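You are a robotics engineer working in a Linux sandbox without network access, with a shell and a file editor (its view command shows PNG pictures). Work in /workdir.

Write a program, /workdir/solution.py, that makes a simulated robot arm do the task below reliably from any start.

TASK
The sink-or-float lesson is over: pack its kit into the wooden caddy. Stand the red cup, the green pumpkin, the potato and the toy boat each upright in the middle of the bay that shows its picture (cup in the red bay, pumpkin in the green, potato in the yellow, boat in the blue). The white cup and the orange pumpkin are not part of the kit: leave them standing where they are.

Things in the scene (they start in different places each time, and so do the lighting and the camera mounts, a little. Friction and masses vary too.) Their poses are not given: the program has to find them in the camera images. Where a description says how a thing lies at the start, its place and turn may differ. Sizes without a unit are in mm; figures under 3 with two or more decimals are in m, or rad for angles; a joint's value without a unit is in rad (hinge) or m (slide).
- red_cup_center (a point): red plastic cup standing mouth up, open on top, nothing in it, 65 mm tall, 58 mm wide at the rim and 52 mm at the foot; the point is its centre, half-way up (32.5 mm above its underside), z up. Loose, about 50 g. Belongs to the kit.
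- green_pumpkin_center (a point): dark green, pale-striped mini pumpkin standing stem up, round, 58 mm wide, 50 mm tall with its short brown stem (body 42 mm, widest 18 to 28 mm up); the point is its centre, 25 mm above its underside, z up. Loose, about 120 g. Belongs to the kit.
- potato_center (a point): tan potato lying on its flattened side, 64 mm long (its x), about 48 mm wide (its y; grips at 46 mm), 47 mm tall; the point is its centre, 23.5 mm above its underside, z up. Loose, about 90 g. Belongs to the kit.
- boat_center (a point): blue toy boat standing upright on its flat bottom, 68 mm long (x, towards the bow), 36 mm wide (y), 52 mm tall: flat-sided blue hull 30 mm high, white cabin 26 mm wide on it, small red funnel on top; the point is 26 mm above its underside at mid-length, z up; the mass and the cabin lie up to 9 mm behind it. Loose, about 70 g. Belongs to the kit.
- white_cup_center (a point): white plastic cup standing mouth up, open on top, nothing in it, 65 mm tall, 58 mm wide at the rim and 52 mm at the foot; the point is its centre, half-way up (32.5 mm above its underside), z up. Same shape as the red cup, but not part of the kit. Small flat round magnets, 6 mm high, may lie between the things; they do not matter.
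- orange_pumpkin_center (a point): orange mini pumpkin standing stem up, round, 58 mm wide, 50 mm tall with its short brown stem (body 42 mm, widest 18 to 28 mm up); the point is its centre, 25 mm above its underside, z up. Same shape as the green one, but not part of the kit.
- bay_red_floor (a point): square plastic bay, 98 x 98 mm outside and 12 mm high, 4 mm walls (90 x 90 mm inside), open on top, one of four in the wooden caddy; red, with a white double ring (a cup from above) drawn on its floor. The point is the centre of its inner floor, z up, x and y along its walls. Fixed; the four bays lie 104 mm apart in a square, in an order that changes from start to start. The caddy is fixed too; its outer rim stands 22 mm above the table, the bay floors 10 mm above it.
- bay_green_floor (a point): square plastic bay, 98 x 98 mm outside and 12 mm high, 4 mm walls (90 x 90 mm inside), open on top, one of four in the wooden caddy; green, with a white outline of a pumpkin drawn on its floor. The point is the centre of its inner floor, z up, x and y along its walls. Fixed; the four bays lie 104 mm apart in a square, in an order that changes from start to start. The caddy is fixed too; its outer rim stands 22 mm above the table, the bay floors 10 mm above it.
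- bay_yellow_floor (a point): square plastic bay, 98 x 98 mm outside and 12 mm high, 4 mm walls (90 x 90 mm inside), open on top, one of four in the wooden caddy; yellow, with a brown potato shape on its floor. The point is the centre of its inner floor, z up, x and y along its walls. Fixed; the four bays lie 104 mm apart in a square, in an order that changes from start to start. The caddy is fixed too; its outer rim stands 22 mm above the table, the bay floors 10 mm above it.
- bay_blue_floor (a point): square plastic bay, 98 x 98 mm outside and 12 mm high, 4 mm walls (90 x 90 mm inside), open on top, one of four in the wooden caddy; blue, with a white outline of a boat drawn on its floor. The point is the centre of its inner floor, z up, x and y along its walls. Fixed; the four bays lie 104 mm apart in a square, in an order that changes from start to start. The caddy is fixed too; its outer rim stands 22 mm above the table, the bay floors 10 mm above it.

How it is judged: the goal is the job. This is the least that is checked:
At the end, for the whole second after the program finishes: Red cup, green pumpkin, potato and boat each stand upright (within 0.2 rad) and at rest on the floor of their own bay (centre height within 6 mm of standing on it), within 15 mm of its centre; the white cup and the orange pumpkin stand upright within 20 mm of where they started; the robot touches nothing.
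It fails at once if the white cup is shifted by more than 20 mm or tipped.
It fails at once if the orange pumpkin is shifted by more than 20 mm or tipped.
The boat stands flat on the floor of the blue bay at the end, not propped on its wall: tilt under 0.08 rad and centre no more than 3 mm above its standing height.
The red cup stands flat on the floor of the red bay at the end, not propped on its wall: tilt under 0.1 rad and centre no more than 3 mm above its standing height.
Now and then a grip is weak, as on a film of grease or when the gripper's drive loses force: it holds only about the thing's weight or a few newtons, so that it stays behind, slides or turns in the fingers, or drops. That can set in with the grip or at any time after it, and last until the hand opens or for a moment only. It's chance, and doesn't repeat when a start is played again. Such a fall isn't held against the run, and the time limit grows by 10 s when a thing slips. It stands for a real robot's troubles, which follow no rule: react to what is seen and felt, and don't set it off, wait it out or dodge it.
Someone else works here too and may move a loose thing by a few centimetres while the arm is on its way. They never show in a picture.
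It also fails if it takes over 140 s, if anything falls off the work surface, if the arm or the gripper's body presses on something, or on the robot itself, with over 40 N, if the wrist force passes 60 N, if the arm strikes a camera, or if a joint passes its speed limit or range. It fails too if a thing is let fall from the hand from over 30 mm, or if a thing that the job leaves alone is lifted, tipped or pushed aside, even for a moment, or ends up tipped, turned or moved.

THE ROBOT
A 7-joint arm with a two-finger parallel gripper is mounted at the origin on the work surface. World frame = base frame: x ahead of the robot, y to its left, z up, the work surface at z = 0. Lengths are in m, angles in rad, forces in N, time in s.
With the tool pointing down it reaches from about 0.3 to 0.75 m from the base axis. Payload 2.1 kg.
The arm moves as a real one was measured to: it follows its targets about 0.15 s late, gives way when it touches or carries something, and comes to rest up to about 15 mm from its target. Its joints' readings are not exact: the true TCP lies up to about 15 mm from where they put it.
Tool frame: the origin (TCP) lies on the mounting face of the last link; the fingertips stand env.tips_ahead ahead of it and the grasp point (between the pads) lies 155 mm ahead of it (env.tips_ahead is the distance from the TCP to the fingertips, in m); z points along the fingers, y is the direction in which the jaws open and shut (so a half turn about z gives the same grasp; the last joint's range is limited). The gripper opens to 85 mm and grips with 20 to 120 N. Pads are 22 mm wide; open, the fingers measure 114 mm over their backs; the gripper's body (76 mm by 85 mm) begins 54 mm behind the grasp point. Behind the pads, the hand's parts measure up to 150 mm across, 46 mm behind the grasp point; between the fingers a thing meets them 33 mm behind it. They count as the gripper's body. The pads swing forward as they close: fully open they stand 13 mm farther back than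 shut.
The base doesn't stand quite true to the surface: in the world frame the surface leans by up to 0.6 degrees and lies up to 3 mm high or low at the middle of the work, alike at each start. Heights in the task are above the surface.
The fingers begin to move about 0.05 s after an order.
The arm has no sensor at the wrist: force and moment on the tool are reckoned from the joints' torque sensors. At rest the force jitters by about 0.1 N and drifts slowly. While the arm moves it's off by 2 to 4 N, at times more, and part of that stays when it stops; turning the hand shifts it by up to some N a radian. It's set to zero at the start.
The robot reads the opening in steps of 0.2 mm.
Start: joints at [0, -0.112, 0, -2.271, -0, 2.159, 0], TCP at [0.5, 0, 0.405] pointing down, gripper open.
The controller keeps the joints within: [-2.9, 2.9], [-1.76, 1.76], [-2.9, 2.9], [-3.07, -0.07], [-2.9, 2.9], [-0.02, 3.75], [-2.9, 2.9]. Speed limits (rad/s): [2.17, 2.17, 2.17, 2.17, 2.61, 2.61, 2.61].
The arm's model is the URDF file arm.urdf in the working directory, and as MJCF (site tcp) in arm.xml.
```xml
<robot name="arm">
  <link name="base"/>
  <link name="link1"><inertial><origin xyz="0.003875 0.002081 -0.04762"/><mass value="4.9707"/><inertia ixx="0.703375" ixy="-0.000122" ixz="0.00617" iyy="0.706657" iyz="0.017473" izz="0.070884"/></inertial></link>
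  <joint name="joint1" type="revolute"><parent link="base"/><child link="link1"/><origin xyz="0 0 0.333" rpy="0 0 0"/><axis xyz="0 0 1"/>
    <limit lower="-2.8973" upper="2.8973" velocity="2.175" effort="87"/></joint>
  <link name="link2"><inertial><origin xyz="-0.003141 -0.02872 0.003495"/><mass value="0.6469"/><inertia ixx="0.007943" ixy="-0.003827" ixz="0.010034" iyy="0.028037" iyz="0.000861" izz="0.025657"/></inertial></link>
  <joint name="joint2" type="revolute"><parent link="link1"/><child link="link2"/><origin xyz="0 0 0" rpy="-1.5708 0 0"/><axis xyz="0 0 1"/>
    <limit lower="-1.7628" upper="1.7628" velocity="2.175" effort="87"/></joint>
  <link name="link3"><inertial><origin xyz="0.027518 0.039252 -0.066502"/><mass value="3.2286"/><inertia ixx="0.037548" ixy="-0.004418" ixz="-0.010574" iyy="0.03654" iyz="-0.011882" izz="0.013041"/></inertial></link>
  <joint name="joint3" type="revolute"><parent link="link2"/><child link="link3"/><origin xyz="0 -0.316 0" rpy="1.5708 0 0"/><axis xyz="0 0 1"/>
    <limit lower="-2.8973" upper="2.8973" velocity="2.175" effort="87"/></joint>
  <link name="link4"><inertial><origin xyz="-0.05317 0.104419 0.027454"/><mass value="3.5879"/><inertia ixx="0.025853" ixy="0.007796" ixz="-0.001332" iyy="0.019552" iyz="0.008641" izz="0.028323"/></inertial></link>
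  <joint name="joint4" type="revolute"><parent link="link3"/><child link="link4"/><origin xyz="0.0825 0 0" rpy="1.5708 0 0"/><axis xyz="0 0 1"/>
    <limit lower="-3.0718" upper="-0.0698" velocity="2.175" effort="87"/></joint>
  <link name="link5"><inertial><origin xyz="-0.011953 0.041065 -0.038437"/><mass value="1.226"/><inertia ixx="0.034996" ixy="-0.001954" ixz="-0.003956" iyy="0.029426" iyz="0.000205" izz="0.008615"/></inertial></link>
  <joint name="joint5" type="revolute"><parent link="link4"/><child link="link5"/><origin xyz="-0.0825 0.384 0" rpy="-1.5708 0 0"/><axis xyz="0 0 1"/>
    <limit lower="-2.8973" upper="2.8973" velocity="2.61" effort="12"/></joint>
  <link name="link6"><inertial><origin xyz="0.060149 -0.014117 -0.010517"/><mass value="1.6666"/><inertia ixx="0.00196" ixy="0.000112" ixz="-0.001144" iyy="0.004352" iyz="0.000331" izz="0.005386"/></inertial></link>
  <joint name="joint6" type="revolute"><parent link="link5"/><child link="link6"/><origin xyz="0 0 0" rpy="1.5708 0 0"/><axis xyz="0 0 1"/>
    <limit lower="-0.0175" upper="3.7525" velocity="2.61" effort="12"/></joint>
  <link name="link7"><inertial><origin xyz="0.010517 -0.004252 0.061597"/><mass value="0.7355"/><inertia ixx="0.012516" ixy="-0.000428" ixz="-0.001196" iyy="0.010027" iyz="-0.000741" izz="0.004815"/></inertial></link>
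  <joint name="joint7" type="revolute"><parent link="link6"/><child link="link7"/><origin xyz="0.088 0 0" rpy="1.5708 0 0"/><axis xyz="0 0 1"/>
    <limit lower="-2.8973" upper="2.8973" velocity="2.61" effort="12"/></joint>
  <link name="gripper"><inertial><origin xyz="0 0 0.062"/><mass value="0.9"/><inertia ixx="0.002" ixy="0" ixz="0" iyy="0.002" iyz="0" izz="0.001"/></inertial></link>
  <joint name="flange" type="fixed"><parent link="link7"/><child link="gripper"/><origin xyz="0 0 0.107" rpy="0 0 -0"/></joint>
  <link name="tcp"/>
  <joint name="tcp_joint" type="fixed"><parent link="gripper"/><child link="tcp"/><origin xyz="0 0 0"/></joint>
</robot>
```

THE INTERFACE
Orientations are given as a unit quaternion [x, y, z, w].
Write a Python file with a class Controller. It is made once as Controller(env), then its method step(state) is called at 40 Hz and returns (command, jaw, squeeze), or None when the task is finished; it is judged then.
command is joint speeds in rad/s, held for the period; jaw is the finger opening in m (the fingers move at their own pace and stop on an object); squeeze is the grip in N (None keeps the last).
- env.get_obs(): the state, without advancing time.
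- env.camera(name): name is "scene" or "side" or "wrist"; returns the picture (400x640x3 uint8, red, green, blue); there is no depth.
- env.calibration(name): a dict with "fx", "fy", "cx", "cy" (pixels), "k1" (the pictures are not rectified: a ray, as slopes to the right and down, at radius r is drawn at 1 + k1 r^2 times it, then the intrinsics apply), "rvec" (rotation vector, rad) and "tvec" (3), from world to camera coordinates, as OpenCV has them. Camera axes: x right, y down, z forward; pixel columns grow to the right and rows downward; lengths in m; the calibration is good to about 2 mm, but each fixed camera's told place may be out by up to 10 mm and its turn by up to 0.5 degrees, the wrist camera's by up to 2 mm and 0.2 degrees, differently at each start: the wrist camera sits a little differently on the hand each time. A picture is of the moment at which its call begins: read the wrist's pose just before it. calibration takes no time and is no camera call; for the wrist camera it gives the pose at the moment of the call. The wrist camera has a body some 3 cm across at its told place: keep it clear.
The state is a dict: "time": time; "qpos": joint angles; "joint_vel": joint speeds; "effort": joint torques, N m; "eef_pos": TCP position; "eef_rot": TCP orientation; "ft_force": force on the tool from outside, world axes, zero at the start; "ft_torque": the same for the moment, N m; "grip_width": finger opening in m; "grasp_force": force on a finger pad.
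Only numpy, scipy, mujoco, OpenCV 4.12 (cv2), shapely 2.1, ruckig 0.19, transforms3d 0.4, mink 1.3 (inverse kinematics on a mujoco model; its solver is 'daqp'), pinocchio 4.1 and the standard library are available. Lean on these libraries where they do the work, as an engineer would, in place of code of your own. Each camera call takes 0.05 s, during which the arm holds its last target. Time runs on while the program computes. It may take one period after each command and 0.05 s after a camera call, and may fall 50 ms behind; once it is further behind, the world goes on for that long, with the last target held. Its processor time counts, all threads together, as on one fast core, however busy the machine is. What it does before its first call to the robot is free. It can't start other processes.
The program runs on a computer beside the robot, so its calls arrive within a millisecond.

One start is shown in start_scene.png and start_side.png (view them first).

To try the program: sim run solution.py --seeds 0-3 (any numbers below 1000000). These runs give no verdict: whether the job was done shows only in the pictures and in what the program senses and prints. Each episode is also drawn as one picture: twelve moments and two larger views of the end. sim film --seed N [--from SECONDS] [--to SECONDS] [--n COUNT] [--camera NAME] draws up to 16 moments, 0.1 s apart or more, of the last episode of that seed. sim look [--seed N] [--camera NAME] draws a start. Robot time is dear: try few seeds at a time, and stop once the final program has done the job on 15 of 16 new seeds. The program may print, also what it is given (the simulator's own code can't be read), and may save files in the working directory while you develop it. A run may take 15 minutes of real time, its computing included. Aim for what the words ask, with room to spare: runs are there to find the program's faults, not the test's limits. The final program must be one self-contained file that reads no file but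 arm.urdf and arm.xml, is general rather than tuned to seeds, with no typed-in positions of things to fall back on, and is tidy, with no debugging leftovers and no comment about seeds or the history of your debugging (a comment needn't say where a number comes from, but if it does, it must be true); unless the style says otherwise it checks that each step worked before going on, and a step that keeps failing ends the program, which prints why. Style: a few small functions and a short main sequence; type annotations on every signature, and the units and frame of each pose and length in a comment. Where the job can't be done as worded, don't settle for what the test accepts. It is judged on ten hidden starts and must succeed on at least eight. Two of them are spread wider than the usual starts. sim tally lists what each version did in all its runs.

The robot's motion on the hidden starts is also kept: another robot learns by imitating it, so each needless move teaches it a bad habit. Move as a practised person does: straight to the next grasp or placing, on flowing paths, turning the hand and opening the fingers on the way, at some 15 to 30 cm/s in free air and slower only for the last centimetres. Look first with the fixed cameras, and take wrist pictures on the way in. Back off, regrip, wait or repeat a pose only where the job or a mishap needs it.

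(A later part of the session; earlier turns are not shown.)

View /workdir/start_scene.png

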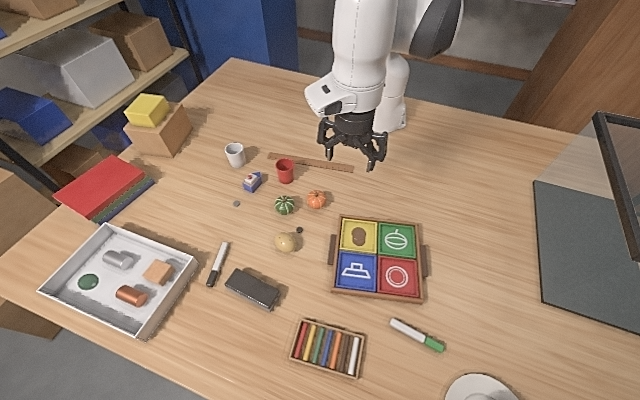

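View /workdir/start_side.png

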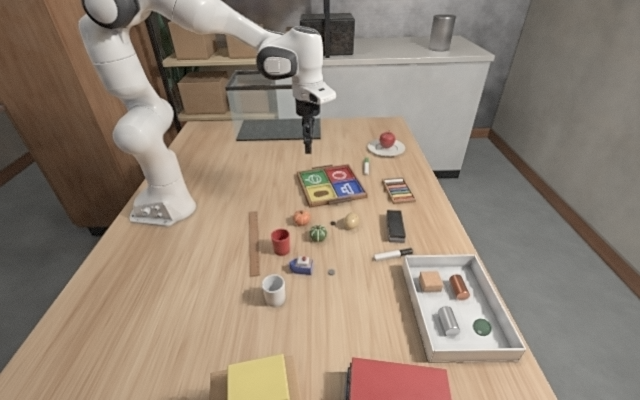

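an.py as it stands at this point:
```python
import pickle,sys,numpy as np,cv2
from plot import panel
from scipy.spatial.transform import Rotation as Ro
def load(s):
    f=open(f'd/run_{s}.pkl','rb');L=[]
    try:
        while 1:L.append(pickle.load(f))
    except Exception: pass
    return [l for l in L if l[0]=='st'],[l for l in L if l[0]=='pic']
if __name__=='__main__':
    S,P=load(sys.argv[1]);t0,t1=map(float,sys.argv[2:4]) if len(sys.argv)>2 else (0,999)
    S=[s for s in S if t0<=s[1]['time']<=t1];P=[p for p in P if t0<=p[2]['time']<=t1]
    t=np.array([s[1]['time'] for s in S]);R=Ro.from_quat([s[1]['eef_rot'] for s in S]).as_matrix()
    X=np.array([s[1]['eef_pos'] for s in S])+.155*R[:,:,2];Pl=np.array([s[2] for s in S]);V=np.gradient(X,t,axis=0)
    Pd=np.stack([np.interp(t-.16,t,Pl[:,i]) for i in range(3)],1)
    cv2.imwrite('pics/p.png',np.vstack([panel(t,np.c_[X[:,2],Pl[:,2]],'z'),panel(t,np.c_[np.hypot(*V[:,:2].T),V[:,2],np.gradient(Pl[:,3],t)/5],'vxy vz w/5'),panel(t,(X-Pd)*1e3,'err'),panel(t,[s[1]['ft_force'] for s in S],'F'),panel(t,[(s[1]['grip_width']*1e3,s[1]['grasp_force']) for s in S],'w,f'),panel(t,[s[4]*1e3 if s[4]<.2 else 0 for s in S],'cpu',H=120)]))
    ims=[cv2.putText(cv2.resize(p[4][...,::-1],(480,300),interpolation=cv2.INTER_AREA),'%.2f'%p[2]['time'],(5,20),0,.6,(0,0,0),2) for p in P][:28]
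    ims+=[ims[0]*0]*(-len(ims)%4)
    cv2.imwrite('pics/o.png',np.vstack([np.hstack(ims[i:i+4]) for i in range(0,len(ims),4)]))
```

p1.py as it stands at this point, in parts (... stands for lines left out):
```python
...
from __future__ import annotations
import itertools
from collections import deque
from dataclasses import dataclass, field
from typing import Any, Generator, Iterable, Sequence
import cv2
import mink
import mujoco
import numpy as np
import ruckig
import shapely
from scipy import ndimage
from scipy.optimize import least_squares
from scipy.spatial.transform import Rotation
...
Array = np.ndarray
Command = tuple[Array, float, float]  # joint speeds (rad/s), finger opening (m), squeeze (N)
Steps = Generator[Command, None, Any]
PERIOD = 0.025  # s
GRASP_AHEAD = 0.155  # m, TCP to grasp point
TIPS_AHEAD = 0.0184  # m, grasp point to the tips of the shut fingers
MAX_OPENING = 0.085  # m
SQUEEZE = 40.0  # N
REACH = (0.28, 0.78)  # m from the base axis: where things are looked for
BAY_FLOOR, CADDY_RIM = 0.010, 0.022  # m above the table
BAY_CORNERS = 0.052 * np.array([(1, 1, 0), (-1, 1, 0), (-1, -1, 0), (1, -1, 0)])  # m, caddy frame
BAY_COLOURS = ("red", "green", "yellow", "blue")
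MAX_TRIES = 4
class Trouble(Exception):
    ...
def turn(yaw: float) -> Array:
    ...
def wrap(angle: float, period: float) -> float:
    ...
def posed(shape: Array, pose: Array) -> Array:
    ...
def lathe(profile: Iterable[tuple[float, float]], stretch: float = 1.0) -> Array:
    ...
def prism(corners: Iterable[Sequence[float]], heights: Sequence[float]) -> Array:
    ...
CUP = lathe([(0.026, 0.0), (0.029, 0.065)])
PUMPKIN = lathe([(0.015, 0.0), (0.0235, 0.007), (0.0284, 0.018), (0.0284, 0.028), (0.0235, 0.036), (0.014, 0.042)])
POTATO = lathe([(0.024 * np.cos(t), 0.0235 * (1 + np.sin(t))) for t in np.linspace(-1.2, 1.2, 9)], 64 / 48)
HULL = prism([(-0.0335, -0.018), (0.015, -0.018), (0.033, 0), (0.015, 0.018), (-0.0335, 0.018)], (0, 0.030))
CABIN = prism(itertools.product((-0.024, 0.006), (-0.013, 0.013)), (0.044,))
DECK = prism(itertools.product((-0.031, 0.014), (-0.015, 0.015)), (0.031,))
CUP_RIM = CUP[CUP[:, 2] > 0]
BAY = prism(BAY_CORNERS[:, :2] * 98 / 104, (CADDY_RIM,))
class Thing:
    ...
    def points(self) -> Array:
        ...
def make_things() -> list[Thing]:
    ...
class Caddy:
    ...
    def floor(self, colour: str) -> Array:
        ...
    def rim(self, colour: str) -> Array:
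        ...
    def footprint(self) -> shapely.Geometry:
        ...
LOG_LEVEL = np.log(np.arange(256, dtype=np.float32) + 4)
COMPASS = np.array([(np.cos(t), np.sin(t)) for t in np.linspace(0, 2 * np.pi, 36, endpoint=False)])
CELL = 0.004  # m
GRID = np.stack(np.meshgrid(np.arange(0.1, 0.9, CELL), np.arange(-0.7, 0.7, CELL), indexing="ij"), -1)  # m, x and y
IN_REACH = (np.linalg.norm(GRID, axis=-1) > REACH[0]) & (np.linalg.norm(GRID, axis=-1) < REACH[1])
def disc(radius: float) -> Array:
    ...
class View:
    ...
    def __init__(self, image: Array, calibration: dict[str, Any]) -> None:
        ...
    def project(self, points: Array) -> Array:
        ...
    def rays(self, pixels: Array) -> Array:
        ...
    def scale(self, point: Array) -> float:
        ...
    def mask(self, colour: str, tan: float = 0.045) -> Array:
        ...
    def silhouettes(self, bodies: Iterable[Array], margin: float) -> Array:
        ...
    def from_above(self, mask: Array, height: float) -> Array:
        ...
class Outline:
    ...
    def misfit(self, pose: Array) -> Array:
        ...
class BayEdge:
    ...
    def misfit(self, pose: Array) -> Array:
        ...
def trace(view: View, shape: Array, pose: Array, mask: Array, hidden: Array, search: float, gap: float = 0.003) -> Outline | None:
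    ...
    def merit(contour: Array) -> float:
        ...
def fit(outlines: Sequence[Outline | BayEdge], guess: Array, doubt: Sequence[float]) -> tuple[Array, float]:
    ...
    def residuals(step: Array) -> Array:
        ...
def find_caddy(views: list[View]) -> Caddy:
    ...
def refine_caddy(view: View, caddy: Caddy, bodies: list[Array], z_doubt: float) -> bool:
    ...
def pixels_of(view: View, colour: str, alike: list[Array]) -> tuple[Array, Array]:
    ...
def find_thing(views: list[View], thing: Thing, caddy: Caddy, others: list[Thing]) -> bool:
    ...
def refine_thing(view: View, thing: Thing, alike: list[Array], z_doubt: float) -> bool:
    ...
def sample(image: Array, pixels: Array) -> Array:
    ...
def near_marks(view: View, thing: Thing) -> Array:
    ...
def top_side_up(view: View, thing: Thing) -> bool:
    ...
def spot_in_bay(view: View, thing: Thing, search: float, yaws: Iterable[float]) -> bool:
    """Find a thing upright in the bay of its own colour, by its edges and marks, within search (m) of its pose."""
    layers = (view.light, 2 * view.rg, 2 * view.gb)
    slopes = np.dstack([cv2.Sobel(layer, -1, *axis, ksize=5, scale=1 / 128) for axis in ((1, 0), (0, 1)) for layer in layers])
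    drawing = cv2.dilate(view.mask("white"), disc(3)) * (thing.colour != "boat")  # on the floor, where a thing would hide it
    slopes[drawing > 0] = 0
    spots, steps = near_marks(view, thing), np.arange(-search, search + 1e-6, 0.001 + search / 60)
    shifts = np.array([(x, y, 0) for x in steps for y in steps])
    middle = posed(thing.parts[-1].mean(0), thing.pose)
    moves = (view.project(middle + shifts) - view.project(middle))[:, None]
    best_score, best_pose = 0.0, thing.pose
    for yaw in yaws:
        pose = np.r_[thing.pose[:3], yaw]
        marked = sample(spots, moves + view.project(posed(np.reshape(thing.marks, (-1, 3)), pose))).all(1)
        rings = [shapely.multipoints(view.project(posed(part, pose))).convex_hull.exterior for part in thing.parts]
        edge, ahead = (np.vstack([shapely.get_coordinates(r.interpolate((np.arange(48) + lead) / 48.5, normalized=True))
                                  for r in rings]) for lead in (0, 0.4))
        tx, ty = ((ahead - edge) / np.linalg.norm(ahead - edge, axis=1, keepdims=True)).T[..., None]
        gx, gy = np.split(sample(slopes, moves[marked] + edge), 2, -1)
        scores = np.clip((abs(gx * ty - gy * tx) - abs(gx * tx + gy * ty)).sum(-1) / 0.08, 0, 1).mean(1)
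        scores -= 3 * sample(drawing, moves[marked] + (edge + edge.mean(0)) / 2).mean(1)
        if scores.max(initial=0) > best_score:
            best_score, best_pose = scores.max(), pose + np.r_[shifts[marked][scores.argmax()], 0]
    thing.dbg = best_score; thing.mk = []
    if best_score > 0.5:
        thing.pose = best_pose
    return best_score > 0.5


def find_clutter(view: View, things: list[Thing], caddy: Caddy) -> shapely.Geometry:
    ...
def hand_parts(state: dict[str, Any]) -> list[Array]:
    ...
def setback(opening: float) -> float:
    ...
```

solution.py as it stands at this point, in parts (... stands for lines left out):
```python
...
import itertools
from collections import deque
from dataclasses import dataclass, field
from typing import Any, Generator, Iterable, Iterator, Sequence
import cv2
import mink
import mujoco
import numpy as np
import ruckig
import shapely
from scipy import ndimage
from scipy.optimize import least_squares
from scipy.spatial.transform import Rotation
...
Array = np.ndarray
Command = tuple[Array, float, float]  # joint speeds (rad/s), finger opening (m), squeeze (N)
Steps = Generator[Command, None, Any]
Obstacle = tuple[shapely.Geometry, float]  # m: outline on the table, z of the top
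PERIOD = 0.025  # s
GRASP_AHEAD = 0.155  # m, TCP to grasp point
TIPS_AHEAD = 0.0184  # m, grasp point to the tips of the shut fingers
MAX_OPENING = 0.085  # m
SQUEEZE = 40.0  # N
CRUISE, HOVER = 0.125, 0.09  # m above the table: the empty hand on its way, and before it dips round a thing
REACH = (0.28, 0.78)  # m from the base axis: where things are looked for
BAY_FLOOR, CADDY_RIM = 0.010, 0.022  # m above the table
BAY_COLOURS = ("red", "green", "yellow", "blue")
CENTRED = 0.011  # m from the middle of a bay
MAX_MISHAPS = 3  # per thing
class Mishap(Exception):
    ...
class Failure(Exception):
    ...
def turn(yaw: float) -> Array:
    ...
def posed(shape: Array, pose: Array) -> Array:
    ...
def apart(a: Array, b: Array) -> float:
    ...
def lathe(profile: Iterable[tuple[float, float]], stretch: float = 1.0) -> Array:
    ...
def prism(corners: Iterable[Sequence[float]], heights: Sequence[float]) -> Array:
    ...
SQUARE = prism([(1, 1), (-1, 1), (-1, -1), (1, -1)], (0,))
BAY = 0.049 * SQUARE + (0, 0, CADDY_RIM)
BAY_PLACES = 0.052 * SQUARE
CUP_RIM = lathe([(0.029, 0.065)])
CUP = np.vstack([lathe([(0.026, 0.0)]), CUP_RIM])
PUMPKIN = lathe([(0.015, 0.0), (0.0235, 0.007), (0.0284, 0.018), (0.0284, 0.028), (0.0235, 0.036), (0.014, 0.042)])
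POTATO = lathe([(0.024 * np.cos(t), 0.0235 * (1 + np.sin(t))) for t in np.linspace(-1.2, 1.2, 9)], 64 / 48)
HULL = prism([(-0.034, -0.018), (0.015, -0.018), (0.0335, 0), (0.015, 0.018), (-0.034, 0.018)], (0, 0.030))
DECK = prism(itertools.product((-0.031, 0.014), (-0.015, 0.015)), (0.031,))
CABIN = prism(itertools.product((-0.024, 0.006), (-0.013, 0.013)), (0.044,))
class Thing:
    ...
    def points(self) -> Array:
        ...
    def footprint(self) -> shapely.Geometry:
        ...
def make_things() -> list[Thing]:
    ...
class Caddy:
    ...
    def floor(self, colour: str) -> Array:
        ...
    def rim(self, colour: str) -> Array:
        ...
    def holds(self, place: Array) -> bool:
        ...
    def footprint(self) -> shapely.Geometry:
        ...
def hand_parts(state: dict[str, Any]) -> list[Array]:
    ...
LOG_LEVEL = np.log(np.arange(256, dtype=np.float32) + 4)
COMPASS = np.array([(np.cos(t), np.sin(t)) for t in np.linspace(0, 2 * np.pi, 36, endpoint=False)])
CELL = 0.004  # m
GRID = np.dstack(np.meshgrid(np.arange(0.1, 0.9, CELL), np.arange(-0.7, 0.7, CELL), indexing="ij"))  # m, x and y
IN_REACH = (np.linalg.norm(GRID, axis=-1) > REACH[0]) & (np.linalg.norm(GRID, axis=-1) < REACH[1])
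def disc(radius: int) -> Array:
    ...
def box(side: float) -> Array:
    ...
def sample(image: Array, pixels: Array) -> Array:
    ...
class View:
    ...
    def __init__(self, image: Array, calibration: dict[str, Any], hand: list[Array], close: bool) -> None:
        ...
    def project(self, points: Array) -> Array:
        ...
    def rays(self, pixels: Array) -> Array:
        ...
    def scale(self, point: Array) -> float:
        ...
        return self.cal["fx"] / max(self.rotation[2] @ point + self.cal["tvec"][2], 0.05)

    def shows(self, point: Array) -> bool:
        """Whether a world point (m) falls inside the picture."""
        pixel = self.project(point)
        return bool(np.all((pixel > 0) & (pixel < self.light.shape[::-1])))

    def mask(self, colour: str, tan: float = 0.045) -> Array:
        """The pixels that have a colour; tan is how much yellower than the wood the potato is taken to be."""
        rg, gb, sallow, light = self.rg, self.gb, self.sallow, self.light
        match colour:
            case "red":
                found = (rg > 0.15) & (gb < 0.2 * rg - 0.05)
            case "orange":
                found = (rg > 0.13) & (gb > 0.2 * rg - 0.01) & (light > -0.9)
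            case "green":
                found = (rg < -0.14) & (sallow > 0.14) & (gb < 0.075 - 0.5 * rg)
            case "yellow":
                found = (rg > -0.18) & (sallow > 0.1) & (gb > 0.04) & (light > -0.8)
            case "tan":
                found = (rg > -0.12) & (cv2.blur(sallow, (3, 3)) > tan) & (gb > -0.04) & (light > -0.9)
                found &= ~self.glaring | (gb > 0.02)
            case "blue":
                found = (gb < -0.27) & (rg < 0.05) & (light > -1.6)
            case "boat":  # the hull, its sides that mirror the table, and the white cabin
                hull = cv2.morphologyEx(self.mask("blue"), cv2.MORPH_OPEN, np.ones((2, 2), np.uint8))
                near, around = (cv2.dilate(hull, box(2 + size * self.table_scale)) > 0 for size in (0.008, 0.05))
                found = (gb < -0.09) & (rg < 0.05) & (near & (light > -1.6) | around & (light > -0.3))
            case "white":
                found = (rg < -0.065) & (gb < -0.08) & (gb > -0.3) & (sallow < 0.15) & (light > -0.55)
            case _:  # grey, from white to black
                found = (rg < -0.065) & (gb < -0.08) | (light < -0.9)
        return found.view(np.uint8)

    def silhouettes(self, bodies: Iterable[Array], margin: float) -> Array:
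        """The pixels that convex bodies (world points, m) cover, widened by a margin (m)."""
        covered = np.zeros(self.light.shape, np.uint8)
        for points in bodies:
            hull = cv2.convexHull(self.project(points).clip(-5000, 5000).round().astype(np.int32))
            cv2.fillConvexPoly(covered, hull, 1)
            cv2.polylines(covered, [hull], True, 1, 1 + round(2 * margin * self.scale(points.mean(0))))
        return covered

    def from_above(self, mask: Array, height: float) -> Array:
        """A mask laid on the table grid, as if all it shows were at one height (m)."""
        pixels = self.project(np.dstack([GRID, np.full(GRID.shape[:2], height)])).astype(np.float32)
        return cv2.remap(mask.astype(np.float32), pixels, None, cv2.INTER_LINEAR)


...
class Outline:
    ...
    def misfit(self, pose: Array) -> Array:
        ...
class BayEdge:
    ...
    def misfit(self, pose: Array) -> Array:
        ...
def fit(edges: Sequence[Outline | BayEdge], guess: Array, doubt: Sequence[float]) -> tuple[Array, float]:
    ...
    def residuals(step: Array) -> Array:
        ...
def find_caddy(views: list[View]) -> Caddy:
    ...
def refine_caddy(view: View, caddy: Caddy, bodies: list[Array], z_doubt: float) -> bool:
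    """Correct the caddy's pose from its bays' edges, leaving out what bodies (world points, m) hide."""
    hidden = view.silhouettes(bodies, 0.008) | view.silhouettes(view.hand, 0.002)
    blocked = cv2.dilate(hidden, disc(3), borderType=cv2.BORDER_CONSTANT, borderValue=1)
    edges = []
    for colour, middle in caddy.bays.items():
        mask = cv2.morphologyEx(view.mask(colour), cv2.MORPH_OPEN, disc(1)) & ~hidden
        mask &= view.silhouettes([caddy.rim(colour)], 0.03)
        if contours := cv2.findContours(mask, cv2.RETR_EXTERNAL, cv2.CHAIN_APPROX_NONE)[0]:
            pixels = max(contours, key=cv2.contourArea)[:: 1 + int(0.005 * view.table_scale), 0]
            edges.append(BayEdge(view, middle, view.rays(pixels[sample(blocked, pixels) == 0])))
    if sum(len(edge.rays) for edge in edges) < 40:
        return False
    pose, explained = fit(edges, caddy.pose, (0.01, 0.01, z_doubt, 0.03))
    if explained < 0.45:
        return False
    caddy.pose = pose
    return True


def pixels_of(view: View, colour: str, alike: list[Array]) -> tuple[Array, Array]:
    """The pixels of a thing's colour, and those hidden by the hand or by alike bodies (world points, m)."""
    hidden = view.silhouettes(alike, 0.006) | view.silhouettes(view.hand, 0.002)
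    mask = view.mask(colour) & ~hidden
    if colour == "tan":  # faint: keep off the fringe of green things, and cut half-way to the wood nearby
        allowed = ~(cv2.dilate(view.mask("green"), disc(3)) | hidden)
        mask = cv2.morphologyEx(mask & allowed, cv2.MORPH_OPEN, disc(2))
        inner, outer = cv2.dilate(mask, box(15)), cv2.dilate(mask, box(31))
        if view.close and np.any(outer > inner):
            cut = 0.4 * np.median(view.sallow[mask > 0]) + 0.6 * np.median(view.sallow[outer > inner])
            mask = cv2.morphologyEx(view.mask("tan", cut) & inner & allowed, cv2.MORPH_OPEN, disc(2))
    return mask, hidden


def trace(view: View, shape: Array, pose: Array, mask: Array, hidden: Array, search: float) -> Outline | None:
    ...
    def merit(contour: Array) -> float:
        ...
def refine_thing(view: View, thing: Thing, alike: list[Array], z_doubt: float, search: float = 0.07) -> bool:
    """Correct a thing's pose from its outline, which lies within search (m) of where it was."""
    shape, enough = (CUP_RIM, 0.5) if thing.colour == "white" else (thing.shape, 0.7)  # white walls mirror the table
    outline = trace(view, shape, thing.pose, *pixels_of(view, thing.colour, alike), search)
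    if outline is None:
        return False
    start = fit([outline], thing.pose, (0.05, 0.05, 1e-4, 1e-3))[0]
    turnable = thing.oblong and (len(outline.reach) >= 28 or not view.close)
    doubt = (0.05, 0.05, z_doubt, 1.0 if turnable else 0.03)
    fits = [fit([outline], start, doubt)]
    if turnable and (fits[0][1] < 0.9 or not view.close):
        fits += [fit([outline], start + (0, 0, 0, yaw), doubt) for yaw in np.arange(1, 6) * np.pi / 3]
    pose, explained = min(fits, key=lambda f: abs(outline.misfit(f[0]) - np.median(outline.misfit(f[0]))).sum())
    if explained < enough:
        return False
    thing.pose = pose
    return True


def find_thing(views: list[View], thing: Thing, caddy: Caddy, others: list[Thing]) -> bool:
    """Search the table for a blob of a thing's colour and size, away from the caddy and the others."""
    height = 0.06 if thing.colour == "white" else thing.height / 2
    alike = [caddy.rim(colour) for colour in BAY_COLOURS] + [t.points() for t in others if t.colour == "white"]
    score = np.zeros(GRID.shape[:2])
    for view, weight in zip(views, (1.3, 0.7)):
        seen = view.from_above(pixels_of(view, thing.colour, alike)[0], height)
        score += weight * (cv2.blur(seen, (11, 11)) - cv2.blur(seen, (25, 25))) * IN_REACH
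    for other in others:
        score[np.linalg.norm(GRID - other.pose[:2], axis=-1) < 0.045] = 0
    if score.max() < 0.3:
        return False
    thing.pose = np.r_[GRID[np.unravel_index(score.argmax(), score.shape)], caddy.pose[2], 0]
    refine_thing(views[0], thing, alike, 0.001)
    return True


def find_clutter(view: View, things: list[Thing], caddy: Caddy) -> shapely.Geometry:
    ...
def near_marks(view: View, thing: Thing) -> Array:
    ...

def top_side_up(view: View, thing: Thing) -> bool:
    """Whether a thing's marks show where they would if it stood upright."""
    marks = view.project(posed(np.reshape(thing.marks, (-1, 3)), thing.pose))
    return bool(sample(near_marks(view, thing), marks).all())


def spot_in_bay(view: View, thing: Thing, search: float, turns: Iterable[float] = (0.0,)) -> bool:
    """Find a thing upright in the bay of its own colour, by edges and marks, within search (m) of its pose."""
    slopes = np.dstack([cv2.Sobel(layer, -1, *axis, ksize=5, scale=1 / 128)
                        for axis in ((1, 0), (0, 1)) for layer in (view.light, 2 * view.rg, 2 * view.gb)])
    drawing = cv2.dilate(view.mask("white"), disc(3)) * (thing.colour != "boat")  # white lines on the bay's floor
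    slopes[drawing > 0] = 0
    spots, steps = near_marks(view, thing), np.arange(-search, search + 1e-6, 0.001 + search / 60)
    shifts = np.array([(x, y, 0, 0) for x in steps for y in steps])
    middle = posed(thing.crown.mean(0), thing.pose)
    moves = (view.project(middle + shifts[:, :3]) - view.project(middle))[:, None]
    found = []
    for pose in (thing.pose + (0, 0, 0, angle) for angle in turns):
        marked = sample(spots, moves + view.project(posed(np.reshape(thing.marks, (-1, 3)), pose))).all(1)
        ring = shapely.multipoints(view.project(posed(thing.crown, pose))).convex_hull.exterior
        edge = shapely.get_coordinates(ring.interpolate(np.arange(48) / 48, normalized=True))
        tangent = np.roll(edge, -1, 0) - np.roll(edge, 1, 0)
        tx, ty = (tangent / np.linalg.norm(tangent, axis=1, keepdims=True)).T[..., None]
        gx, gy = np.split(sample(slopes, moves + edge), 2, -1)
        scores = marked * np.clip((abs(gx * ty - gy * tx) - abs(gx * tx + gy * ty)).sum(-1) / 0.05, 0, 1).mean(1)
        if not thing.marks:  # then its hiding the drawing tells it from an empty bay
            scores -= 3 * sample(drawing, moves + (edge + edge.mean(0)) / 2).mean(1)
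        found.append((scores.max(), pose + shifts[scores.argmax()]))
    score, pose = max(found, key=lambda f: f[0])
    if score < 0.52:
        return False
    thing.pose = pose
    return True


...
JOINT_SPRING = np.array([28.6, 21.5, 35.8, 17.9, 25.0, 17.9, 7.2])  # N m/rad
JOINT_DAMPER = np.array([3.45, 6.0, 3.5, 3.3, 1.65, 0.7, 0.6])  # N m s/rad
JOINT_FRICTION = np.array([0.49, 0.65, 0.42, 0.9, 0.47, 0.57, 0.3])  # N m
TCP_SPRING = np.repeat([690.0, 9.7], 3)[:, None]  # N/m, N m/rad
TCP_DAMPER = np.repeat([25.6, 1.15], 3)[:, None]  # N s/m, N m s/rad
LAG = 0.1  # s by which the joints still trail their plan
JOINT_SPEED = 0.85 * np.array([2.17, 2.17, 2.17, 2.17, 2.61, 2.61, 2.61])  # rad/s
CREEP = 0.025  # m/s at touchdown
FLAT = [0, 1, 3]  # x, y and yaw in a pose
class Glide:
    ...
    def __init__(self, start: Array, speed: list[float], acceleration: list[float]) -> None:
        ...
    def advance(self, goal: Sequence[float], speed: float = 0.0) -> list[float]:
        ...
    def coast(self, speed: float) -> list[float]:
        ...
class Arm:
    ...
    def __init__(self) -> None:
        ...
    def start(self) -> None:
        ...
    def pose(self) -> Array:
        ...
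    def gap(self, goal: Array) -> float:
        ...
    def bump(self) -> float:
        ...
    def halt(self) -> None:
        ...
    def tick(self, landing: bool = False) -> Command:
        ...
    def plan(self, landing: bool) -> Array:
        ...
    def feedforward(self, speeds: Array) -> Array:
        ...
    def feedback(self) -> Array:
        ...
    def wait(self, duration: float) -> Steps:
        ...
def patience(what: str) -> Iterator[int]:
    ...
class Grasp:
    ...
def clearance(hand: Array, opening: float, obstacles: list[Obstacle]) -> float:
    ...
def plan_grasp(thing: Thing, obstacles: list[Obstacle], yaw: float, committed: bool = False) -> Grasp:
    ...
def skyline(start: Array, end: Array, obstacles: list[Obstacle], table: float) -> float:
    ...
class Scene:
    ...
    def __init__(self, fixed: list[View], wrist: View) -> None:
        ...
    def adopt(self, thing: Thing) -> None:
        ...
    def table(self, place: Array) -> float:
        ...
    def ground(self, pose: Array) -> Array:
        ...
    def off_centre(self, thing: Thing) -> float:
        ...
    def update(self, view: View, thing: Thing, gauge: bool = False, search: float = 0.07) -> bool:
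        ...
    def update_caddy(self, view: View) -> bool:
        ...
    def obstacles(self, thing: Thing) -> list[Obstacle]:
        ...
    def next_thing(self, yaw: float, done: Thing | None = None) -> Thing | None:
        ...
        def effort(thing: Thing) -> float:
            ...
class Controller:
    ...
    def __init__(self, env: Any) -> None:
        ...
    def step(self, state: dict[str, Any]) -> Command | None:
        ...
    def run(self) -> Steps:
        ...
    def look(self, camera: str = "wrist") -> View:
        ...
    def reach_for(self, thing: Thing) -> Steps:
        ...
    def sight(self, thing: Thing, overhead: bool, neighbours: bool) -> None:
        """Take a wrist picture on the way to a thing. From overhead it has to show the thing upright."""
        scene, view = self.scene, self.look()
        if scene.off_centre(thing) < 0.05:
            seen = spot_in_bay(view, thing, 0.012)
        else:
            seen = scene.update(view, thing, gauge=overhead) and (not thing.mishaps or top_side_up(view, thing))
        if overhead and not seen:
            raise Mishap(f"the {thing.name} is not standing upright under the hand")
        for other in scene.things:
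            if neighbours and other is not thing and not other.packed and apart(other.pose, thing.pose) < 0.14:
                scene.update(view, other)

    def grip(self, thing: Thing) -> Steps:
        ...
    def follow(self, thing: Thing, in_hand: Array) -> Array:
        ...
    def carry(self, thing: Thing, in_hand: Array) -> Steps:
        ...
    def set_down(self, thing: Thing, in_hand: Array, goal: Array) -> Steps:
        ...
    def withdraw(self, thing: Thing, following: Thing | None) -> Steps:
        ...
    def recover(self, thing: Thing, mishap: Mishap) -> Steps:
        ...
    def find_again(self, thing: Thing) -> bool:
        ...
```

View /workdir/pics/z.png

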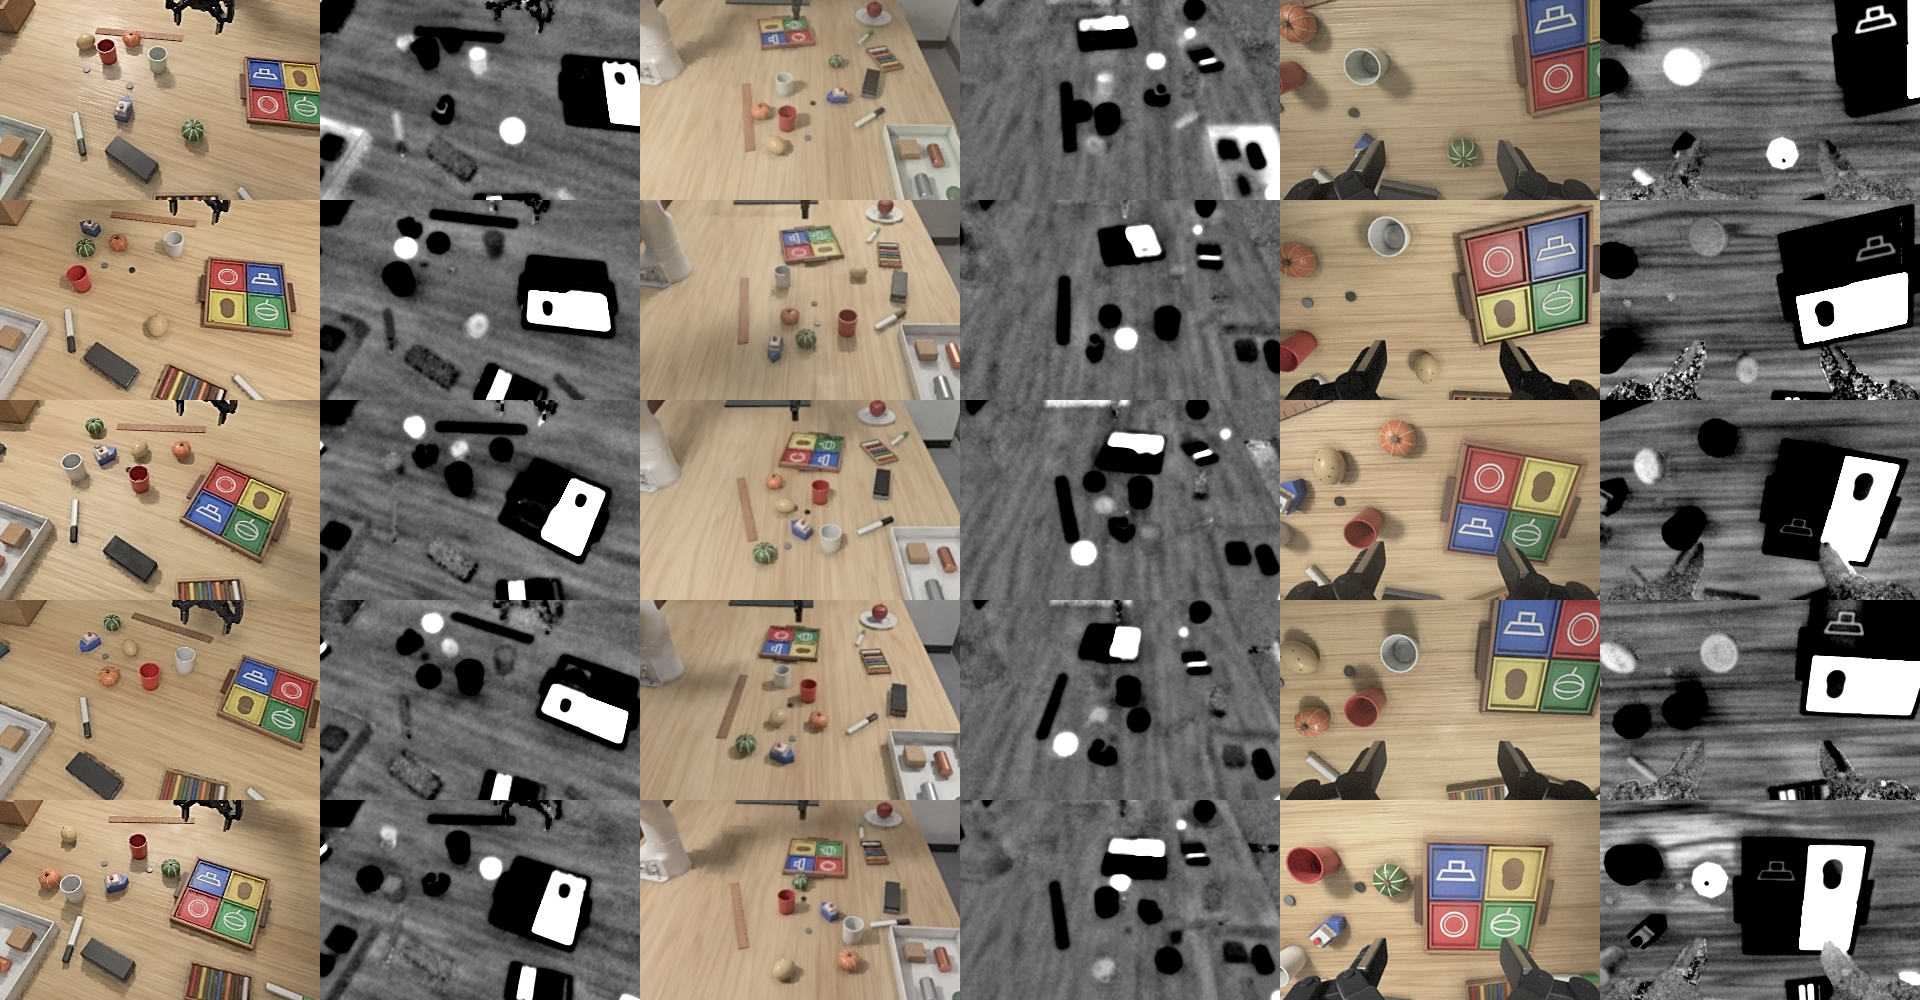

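```bash
cd /workdir; python - <<'E'
s=open('solution.py').read()
def rep(a,b):
    global s
    assert s.count(a)==1,a
    s=s.replace(a,b)
rep('''def mask(self, colour: str, tan: float = 0.045) -> Array:
        """The pixels that have a colour; tan is how much yellower than the wood the potato is taken to be."""''','''def mask(self, colour: str) -> Array:
        """The pixels that have a colour."""''')
rep('''            case "tan":
                found = (rg > -0.12) & (cv2.blur(sallow, (3, 3)) > tan) & (gb > -0.04) & (light > -0.9)
                found &= ~self.glaring | (gb > 0.02)
''','')
rep('''    def silhouettes(self''','''    def tan(self) -> Array:
        """How much yellower each pixel is than the wood round it, where it could be the potato's."""
        sallow, step = cv2.blur(self.sallow, (3, 3)), max(1, round(0.012 * self.table_scale))
        coarse = sallow[::step, ::step]
        wood = cv2.medianBlur(np.where(abs(coarse) < 0.08, 1000 * coarse + 128, 128).astype(np.uint8), 15)
        wood = cv2.resize((wood.astype(np.float32) - 128) / 1000, sallow.shape[::-1])
        likely = (self.rg > -0.12) & (self.gb > -0.04) & (self.light > -0.9) & (sallow < 0.22)
        likely &= (~self.glaring | (self.gb > 0.02)) & (cv2.dilate(self.mask("green"), disc(3)) == 0)
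        return (sallow - wood) * likely

    def silhouettes(self''')
a=s.index("def pixels_of");b=s.index("def trace")
s=s[:a]+'''def pixels_of(view: View, thing: Thing, hidden: Array, search: float) -> Array:
    """The pixels of a thing's colour. The potato's is faint, so it is cut at about half its peak within search (m)."""
    if thing.colour != "tan":
        return view.mask(thing.colour) & ~hidden
    tan, scale = view.tan() * (hidden == 0), view.scale(thing.pose[:3])
    nearby = view.silhouettes([thing.points()], search / 2) > 0
    peak = cv2.blur(tan, box(0.025 * scale).shape)[nearby].max(initial=0.03)
    return cv2.morphologyEx((tan > 0.42 * peak).view(np.uint8), cv2.MORPH_OPEN, disc(max(1, round(0.002 * scale))))


'''+s[b:]
rep('''    def from_above(self''','''    def hidden(self, bodies: list[Array]) -> Array:
        """The pixels hidden by the hand or by bodies (world points, m)."""
        return self.silhouettes(bodies, 0.007) | self.silhouettes(self.hand, 0.002)

    def from_above(self''')
rep("view.silhouettes(bodies, 0.008) | view.silhouettes(view.hand, 0.002)","view.hidden(bodies)")
rep("    outline = trace(view, shape, thing.pose, *pixels_of(view, thing.colour, alike), search)","    hidden = view.hidden(alike)\n    outline = trace(view, shape, thing.pose, pixels_of(view, thing, hidden, search), hidden, search)")
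rep('''which lies within search (m) of where it was."""''','''within search (m) of where it was, ignoring alike bodies."""''')
a=s.index("    score = np.zeros(GRID.shape[:2])");b=s.index("    for other in others:")
s=s[:a]+'''    blobs = []
    for view in views:
        colour = np.clip(view.tan() / 0.05, 0, 1) if thing.colour == "tan" else view.mask(thing.colour)
        if thing.colour == "white":  # grey clutter is duller
            colour = colour * np.clip(1.5 + 2 * view.light, 0, 1)
        seen = view.from_above(colour * (view.hidden(alike) == 0), height)
        blobs.append((cv2.blur(seen, (11, 11)) - cv2.blur(seen, (25, 25))) * IN_REACH)
    score = 1.2 * blobs[0] + 0.3 * blobs[1] + 0.5 * np.minimum(*blobs)  # the first view is the sharper one
'''+s[b:]
rep("def spot_in_bay(","def spot(");s=s.replace("spot_in_bay(","spot(")
rep('Find a thing upright in the bay of its own colour, by edges and marks, within search (m) of its pose.','Find a thing upright within search (m) of its pose by its edges and marks, where its colour is of no help.')
rep('''        gx, gy = np.split(sample(slopes, moves + edge), 2, -1)
        scores = marked * np.clip(''','''        gx, gy = np.split(sample(slopes, moves[marked] + edge), 2, -1)
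        scores = np.zeros(len(shifts))
        scores[marked] = np.clip(''')
rep("    if score < 0.52:","    thing.dbg=score\n    if score < 0.52:")
open('solution.py','w').write(s)
E
sed -i 's/,s,refine_caddy.*/)/' t9.py; python t9.py | awk '{split($9,w,"/");split($13,t,"/");split($7,o,"/"); if (/!/ || w[1]-w[2]<0.45 || t[1]-t[2]<0.7|| o[1]-o[2]<0.3) print}'
cat > t11.py <<'E'
from solution import *
from an import load
import time,glob,re
np.set_printoptions(precision=1,suppress=True,linewidth=200)
for s in sorted(int(re.findall(r'\d+',f)[0]) for f in glob.glob('d/run_*')):
    S,P=load(s);o=''
    for p in P:
        if p[1]!='wrist' or not p[6]:continue
        t=make_things()[5];t.pose=p[5][5][1].copy();c=Caddy(p[6]['pose'],p[6]['bays'])
        if p[2]['time']>.5 and apart(p[2]['eef_pos'],t.pose)<.04 and p[2]['grasp_force']<1 and not c.holds(t.pose) and not p[5][5][2]:
            v=View(p[4],p[3],hand_parts(p[2]),True);t.pose[2]=0;b=t.pose;ok=refine_thing(v,t,[c.rim('yellow')],.004);a=t.pose.copy();t.pose=b+[.006,-.005,0,0]
            t0=time.process_time();ok2=spot(v,t,.02,np.arange(-6,6)*np.pi/12);d=t.pose-a;d[3]=(d[3]+1.57)%np.pi-1.57
            o+='| %d z%5.1f  e%.2f %s %.0fms'%(ok,a[2]*1e3,t.dbg,d[[0,1,3]]*[1e3,1e3,57],1e3*(time.process_time()-t0))
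    print(s,o[:200])
E
python t11.py
```

```text
000 re 1.1/0.6 gr 1.3/0.3 or 1.2/0.3 wh 1.0/0.6 bo 1.1/0.1 ta 1.1/0.2
001 re 1.0/0.1 gr 1.2/0.0 or 1.0/0.5 wh 0.9/0.5 bo 0.8/0.3 ta 1.1/0.2
004 re 1.2/0.3 gr 1.2/0.2 or 1.1/0.3 wh 1.3/0.4 bo 0.8/0.3 ta 1.1/0.5
009 re 1.0/0.4 gr 1.2/0.3 or 1.1/0.4 wh 1.0/0.5 bo 1.0/0.4 ta 1.1/0.5
010 re 1.0/0.0 gr 0.8/0.0 or 1.1/0.1 wh 0.9/0.5 bo 0.7/0.4 ta 1.0/0.2
017 re 1.0/0.3 gr 1.2/0.2 or 1.0/0.3 wh 0.9/0.5 bo 0.9/0.3 ta 1.1/0.3
018 re 1.2/0.0 gr 1.3/0.1 or 1.0/0.4 wh 1.2/0.5 bo 1.0/0.1 ta 0.8/0.2
102 re 0.9/0.2 gr 1.1/0.3 or 1.0/0.5 wh 1.2/0.8 bo 0.8/0.3 ta 1.2/0.2
103 re 1.0/0.1 gr 0.9/0.2 or 1.0/0.5 wh 0.6/0.6 bo 0.9/0.4 ta 0.8/0.3
108 re 1.0/0.4 gr 1.0/0.3 or 0.9/0.3 wh 1.1/0.5 bo 1.0/0.4 ta 0.8/0.4
111 re 0.9/0.5 gr 1.2/0.4 or 1.1/0.5 wh 0.8/0.7 bo 1.1/0.4 ta 1.2/0.3
117 re 1.1/0.4 gr 1.2/0.0 or 1.1/0.5 wh 0.9/0.6 bo 1.1/0.3 ta 1.1/0.4
118 re 0.9/0.2 gr 1.1/0.5 or 1.0/0.3 wh 1.1/0.8 bo 1.0/0.4 ta 1.0/0.4
120 re 1.1/0.2 gr 1.3/0.3 or 0.9/0.6 wh 0.9/0.8 bo 0.9/0.4 ta 1.2/0.5
123 re 1.0/0.3 gr 1.2/0.2 or 1.1/0.3 wh 1.1/0.4 bo 1.1/0.4 ta 1.0/0.4
124 re 1.0/0.1 gr 1.2/0.2 or 0.7/0.5 wh 1.3/0.5 bo 1.0/0.3 ta 1.1/0.3
127 re 1.0/0.3 gr 1.2/0.2 or 1.3/0.3 wh 1.1/0.5 bo 1.3/0.4 ta 1.1/0.5
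130 re 1.0/0.2 gr 1.0/0.2 or 1.0/0.2 wh 1.2/0.7 bo 0.9/0.3 ta 1.1/0.5
131 re 1.2/0.1 gr 1.3/0.0 or 1.1/0.4 wh! 0.8/0.6 bo 0.8/0.1 ta 1.1/0.1
132 re 1.0/0.2 gr 1.1/0.1 or 1.0/0.4 wh 1.0/0.3 bo 0.9/0.4 ta 0.8/0.4
133 re 1.1/0.4 gr 1.0/0.2 or 0.7/0.5 wh 0.9/0.5 bo 0.7/0.4 ta 1.1/0.2
137 re 1.1/0.5 gr 1.1/0.2 or 1.0/0.3 wh 1.1/0.7 bo 1.0/0.4 ta 1.1/0.4
139 re 1.1/0.1 gr 1.3/0.1 or 1.2/0.5 wh 1.1/0.7 bo 1.0/0.2 ta 1.1/0.2
[[  366.9  -465.5    -0.1    -1.8]
 [  312.9  -482.4    -0.1    -2.4]
 [  290.5  -493.8    -0.     -1.4]
 [  386.3  -412.     -0.     -1.7]
 [  316.7  -459.     -0.1 -1490.8]
 [  323.7  -476.4    -0.   -756.7]
 [  420.2    48.     -0.   -254. ]] [[ 705.9   51.2    0.     1.9]
 [ 674.4   38.2   -0.     1.7]
 [ 673.1  -34.1    0.1    2. ]
 [ 706.2  -15.8    0.1    1.3]
 [ 688.7    5.6    0.1 5903.9]
 [ 702.7   33.6    0.  6645.4]
 [ 629.5  344.6    0.   253.2]]
0 | 1 z  2.5  e0.73 [ 0.2 -0.9  0.7] 148ms| 1 z  2.7  e0.69 [-0.2 -1.6  0.1] 78ms
1 | 1 z  0.3  e0.60 [ 0.6 -0.9 -1.7] 97ms| 1 z  0.8  e0.52 [ 0.2  0.3 -0.9] 100ms
2 | 1 z -3.4  e0.75 [-1.5 -2.7  1. ] 43ms| 1 z -2.5  e0.83 [-0.8 -3.9 -0.6] 93ms
3 | 1 z -3.4  e0.83 [-0.4 -2.5 -1.4] 115ms| 1 z -2.4  e0.71 [-1.6 -3.2  5.5] 110ms
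4 | 1 z  0.2  e0.71 [-0.1 -0.8 -1.2] 86ms| 1 z  0.8  e0.64 [-0.7  0.2 -1.5] 98ms
5 | 1 z -8.1  e0.66 [-3.4 -5.9 -7.7] 111ms| 1 z  0.8  e0.59 [-0.9 -0.3  7.5] 131ms
6 | 1 z  0.6  e0.78 [-0.  -0.   0.2] 164ms| 1 z  1.4  e0.74 [ 0.3 -0.7  0.5] 180ms
7 | 1 z -2.5  e0.61 [-5.   1.6 -1.1] 85ms| 1 z -1.3  e0.57 [ -5.3  -0.  -17.2] 99ms
8 | 1 z  0.6  e0.67 [ 0.3 -2.2 12.4] 116ms| 1 z  1.1  e0.68 [-0.5  0.8  0.7] 160ms
9 | 1 z  1.7  e0.68 [ 0.1 -0.5  0.5] 108ms| 1 z  1.4  e0.70 [-0.2 -0.   0.6] 107ms
10 | 1 z  1.1  e0.59 [-1.9  0.3 -4. ] 108ms| 1 z  1.0  e0.61 [-2.   0.6 -2. ] 115ms
11 | 1 z  0.3  e0.58 [-0.5 -0.2  1.2] 133ms| 1 z -1.2  e0.66 [-1.8 -1.1 -0.3] 140ms
12 | 1 z  1.7  e0.76 [-0.9 -0.4 -1.7] 74ms| 1 z  1.4  e0.80 [-0.2  0.7 -1.5] 125ms
13 | 1 z -0.7  e0.64 [-0.7 -1.7  1.3] 83ms| 1 z -0.5  e0.61 [-1.2 -3.6  0.8] 85ms
14 | 1 z -1.0  e0.66 [-2.2  1.4  8. ] 87ms| 1 z -0.7  e0.73 [-0.7  1.6 -4.7] 112ms
15 | 1 z  1.4  e0.68 [ -0.8  -0.4 -13.3] 113ms| 1 z -1.0  e0.76 [-2.3 -1.  -1.7] 129ms
16 | 1 z -5.4  e0.65 [-1.8  1.3 -1.2] 104ms| 1 z -0.4  e0.61 [ 0.2  0.2 -0.5] 128ms
17 | 1 z  1.7  e0.73 [1.  0.3 1.8] 126ms| 1 z  2.3  e0.66 [ 0.6  0.3 -0.7] 139ms
18 | 1 z  0.4  e0.66 [-2.3  0.2 -9.2] 146ms| 1 z -1.7  e0.69 [-3.4  0.5 -9.6] 136ms| 1 z -0.5  e0.55 [ 2.  -3.   6.4] 119ms| 1 z -2.2  e0.59 [ 1.4 -1.6  7.8] 130ms| 1 z  0.3  e0.59 [ 2.3 -0.4  7.9] 122ms
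19 | 1 z -1.2  e0.52 [ 0.2  1.3 -8.6] 54ms| 1 z  0.0  e0.66 [-1.   0.7  0.7] 81ms
20 | 1 z  2.8  e0.73 [ 0.2  0.7 -0. ] 104ms| 1 z  3.5  e0.68 [ 1.1  0.6 -0.9] 118ms
```

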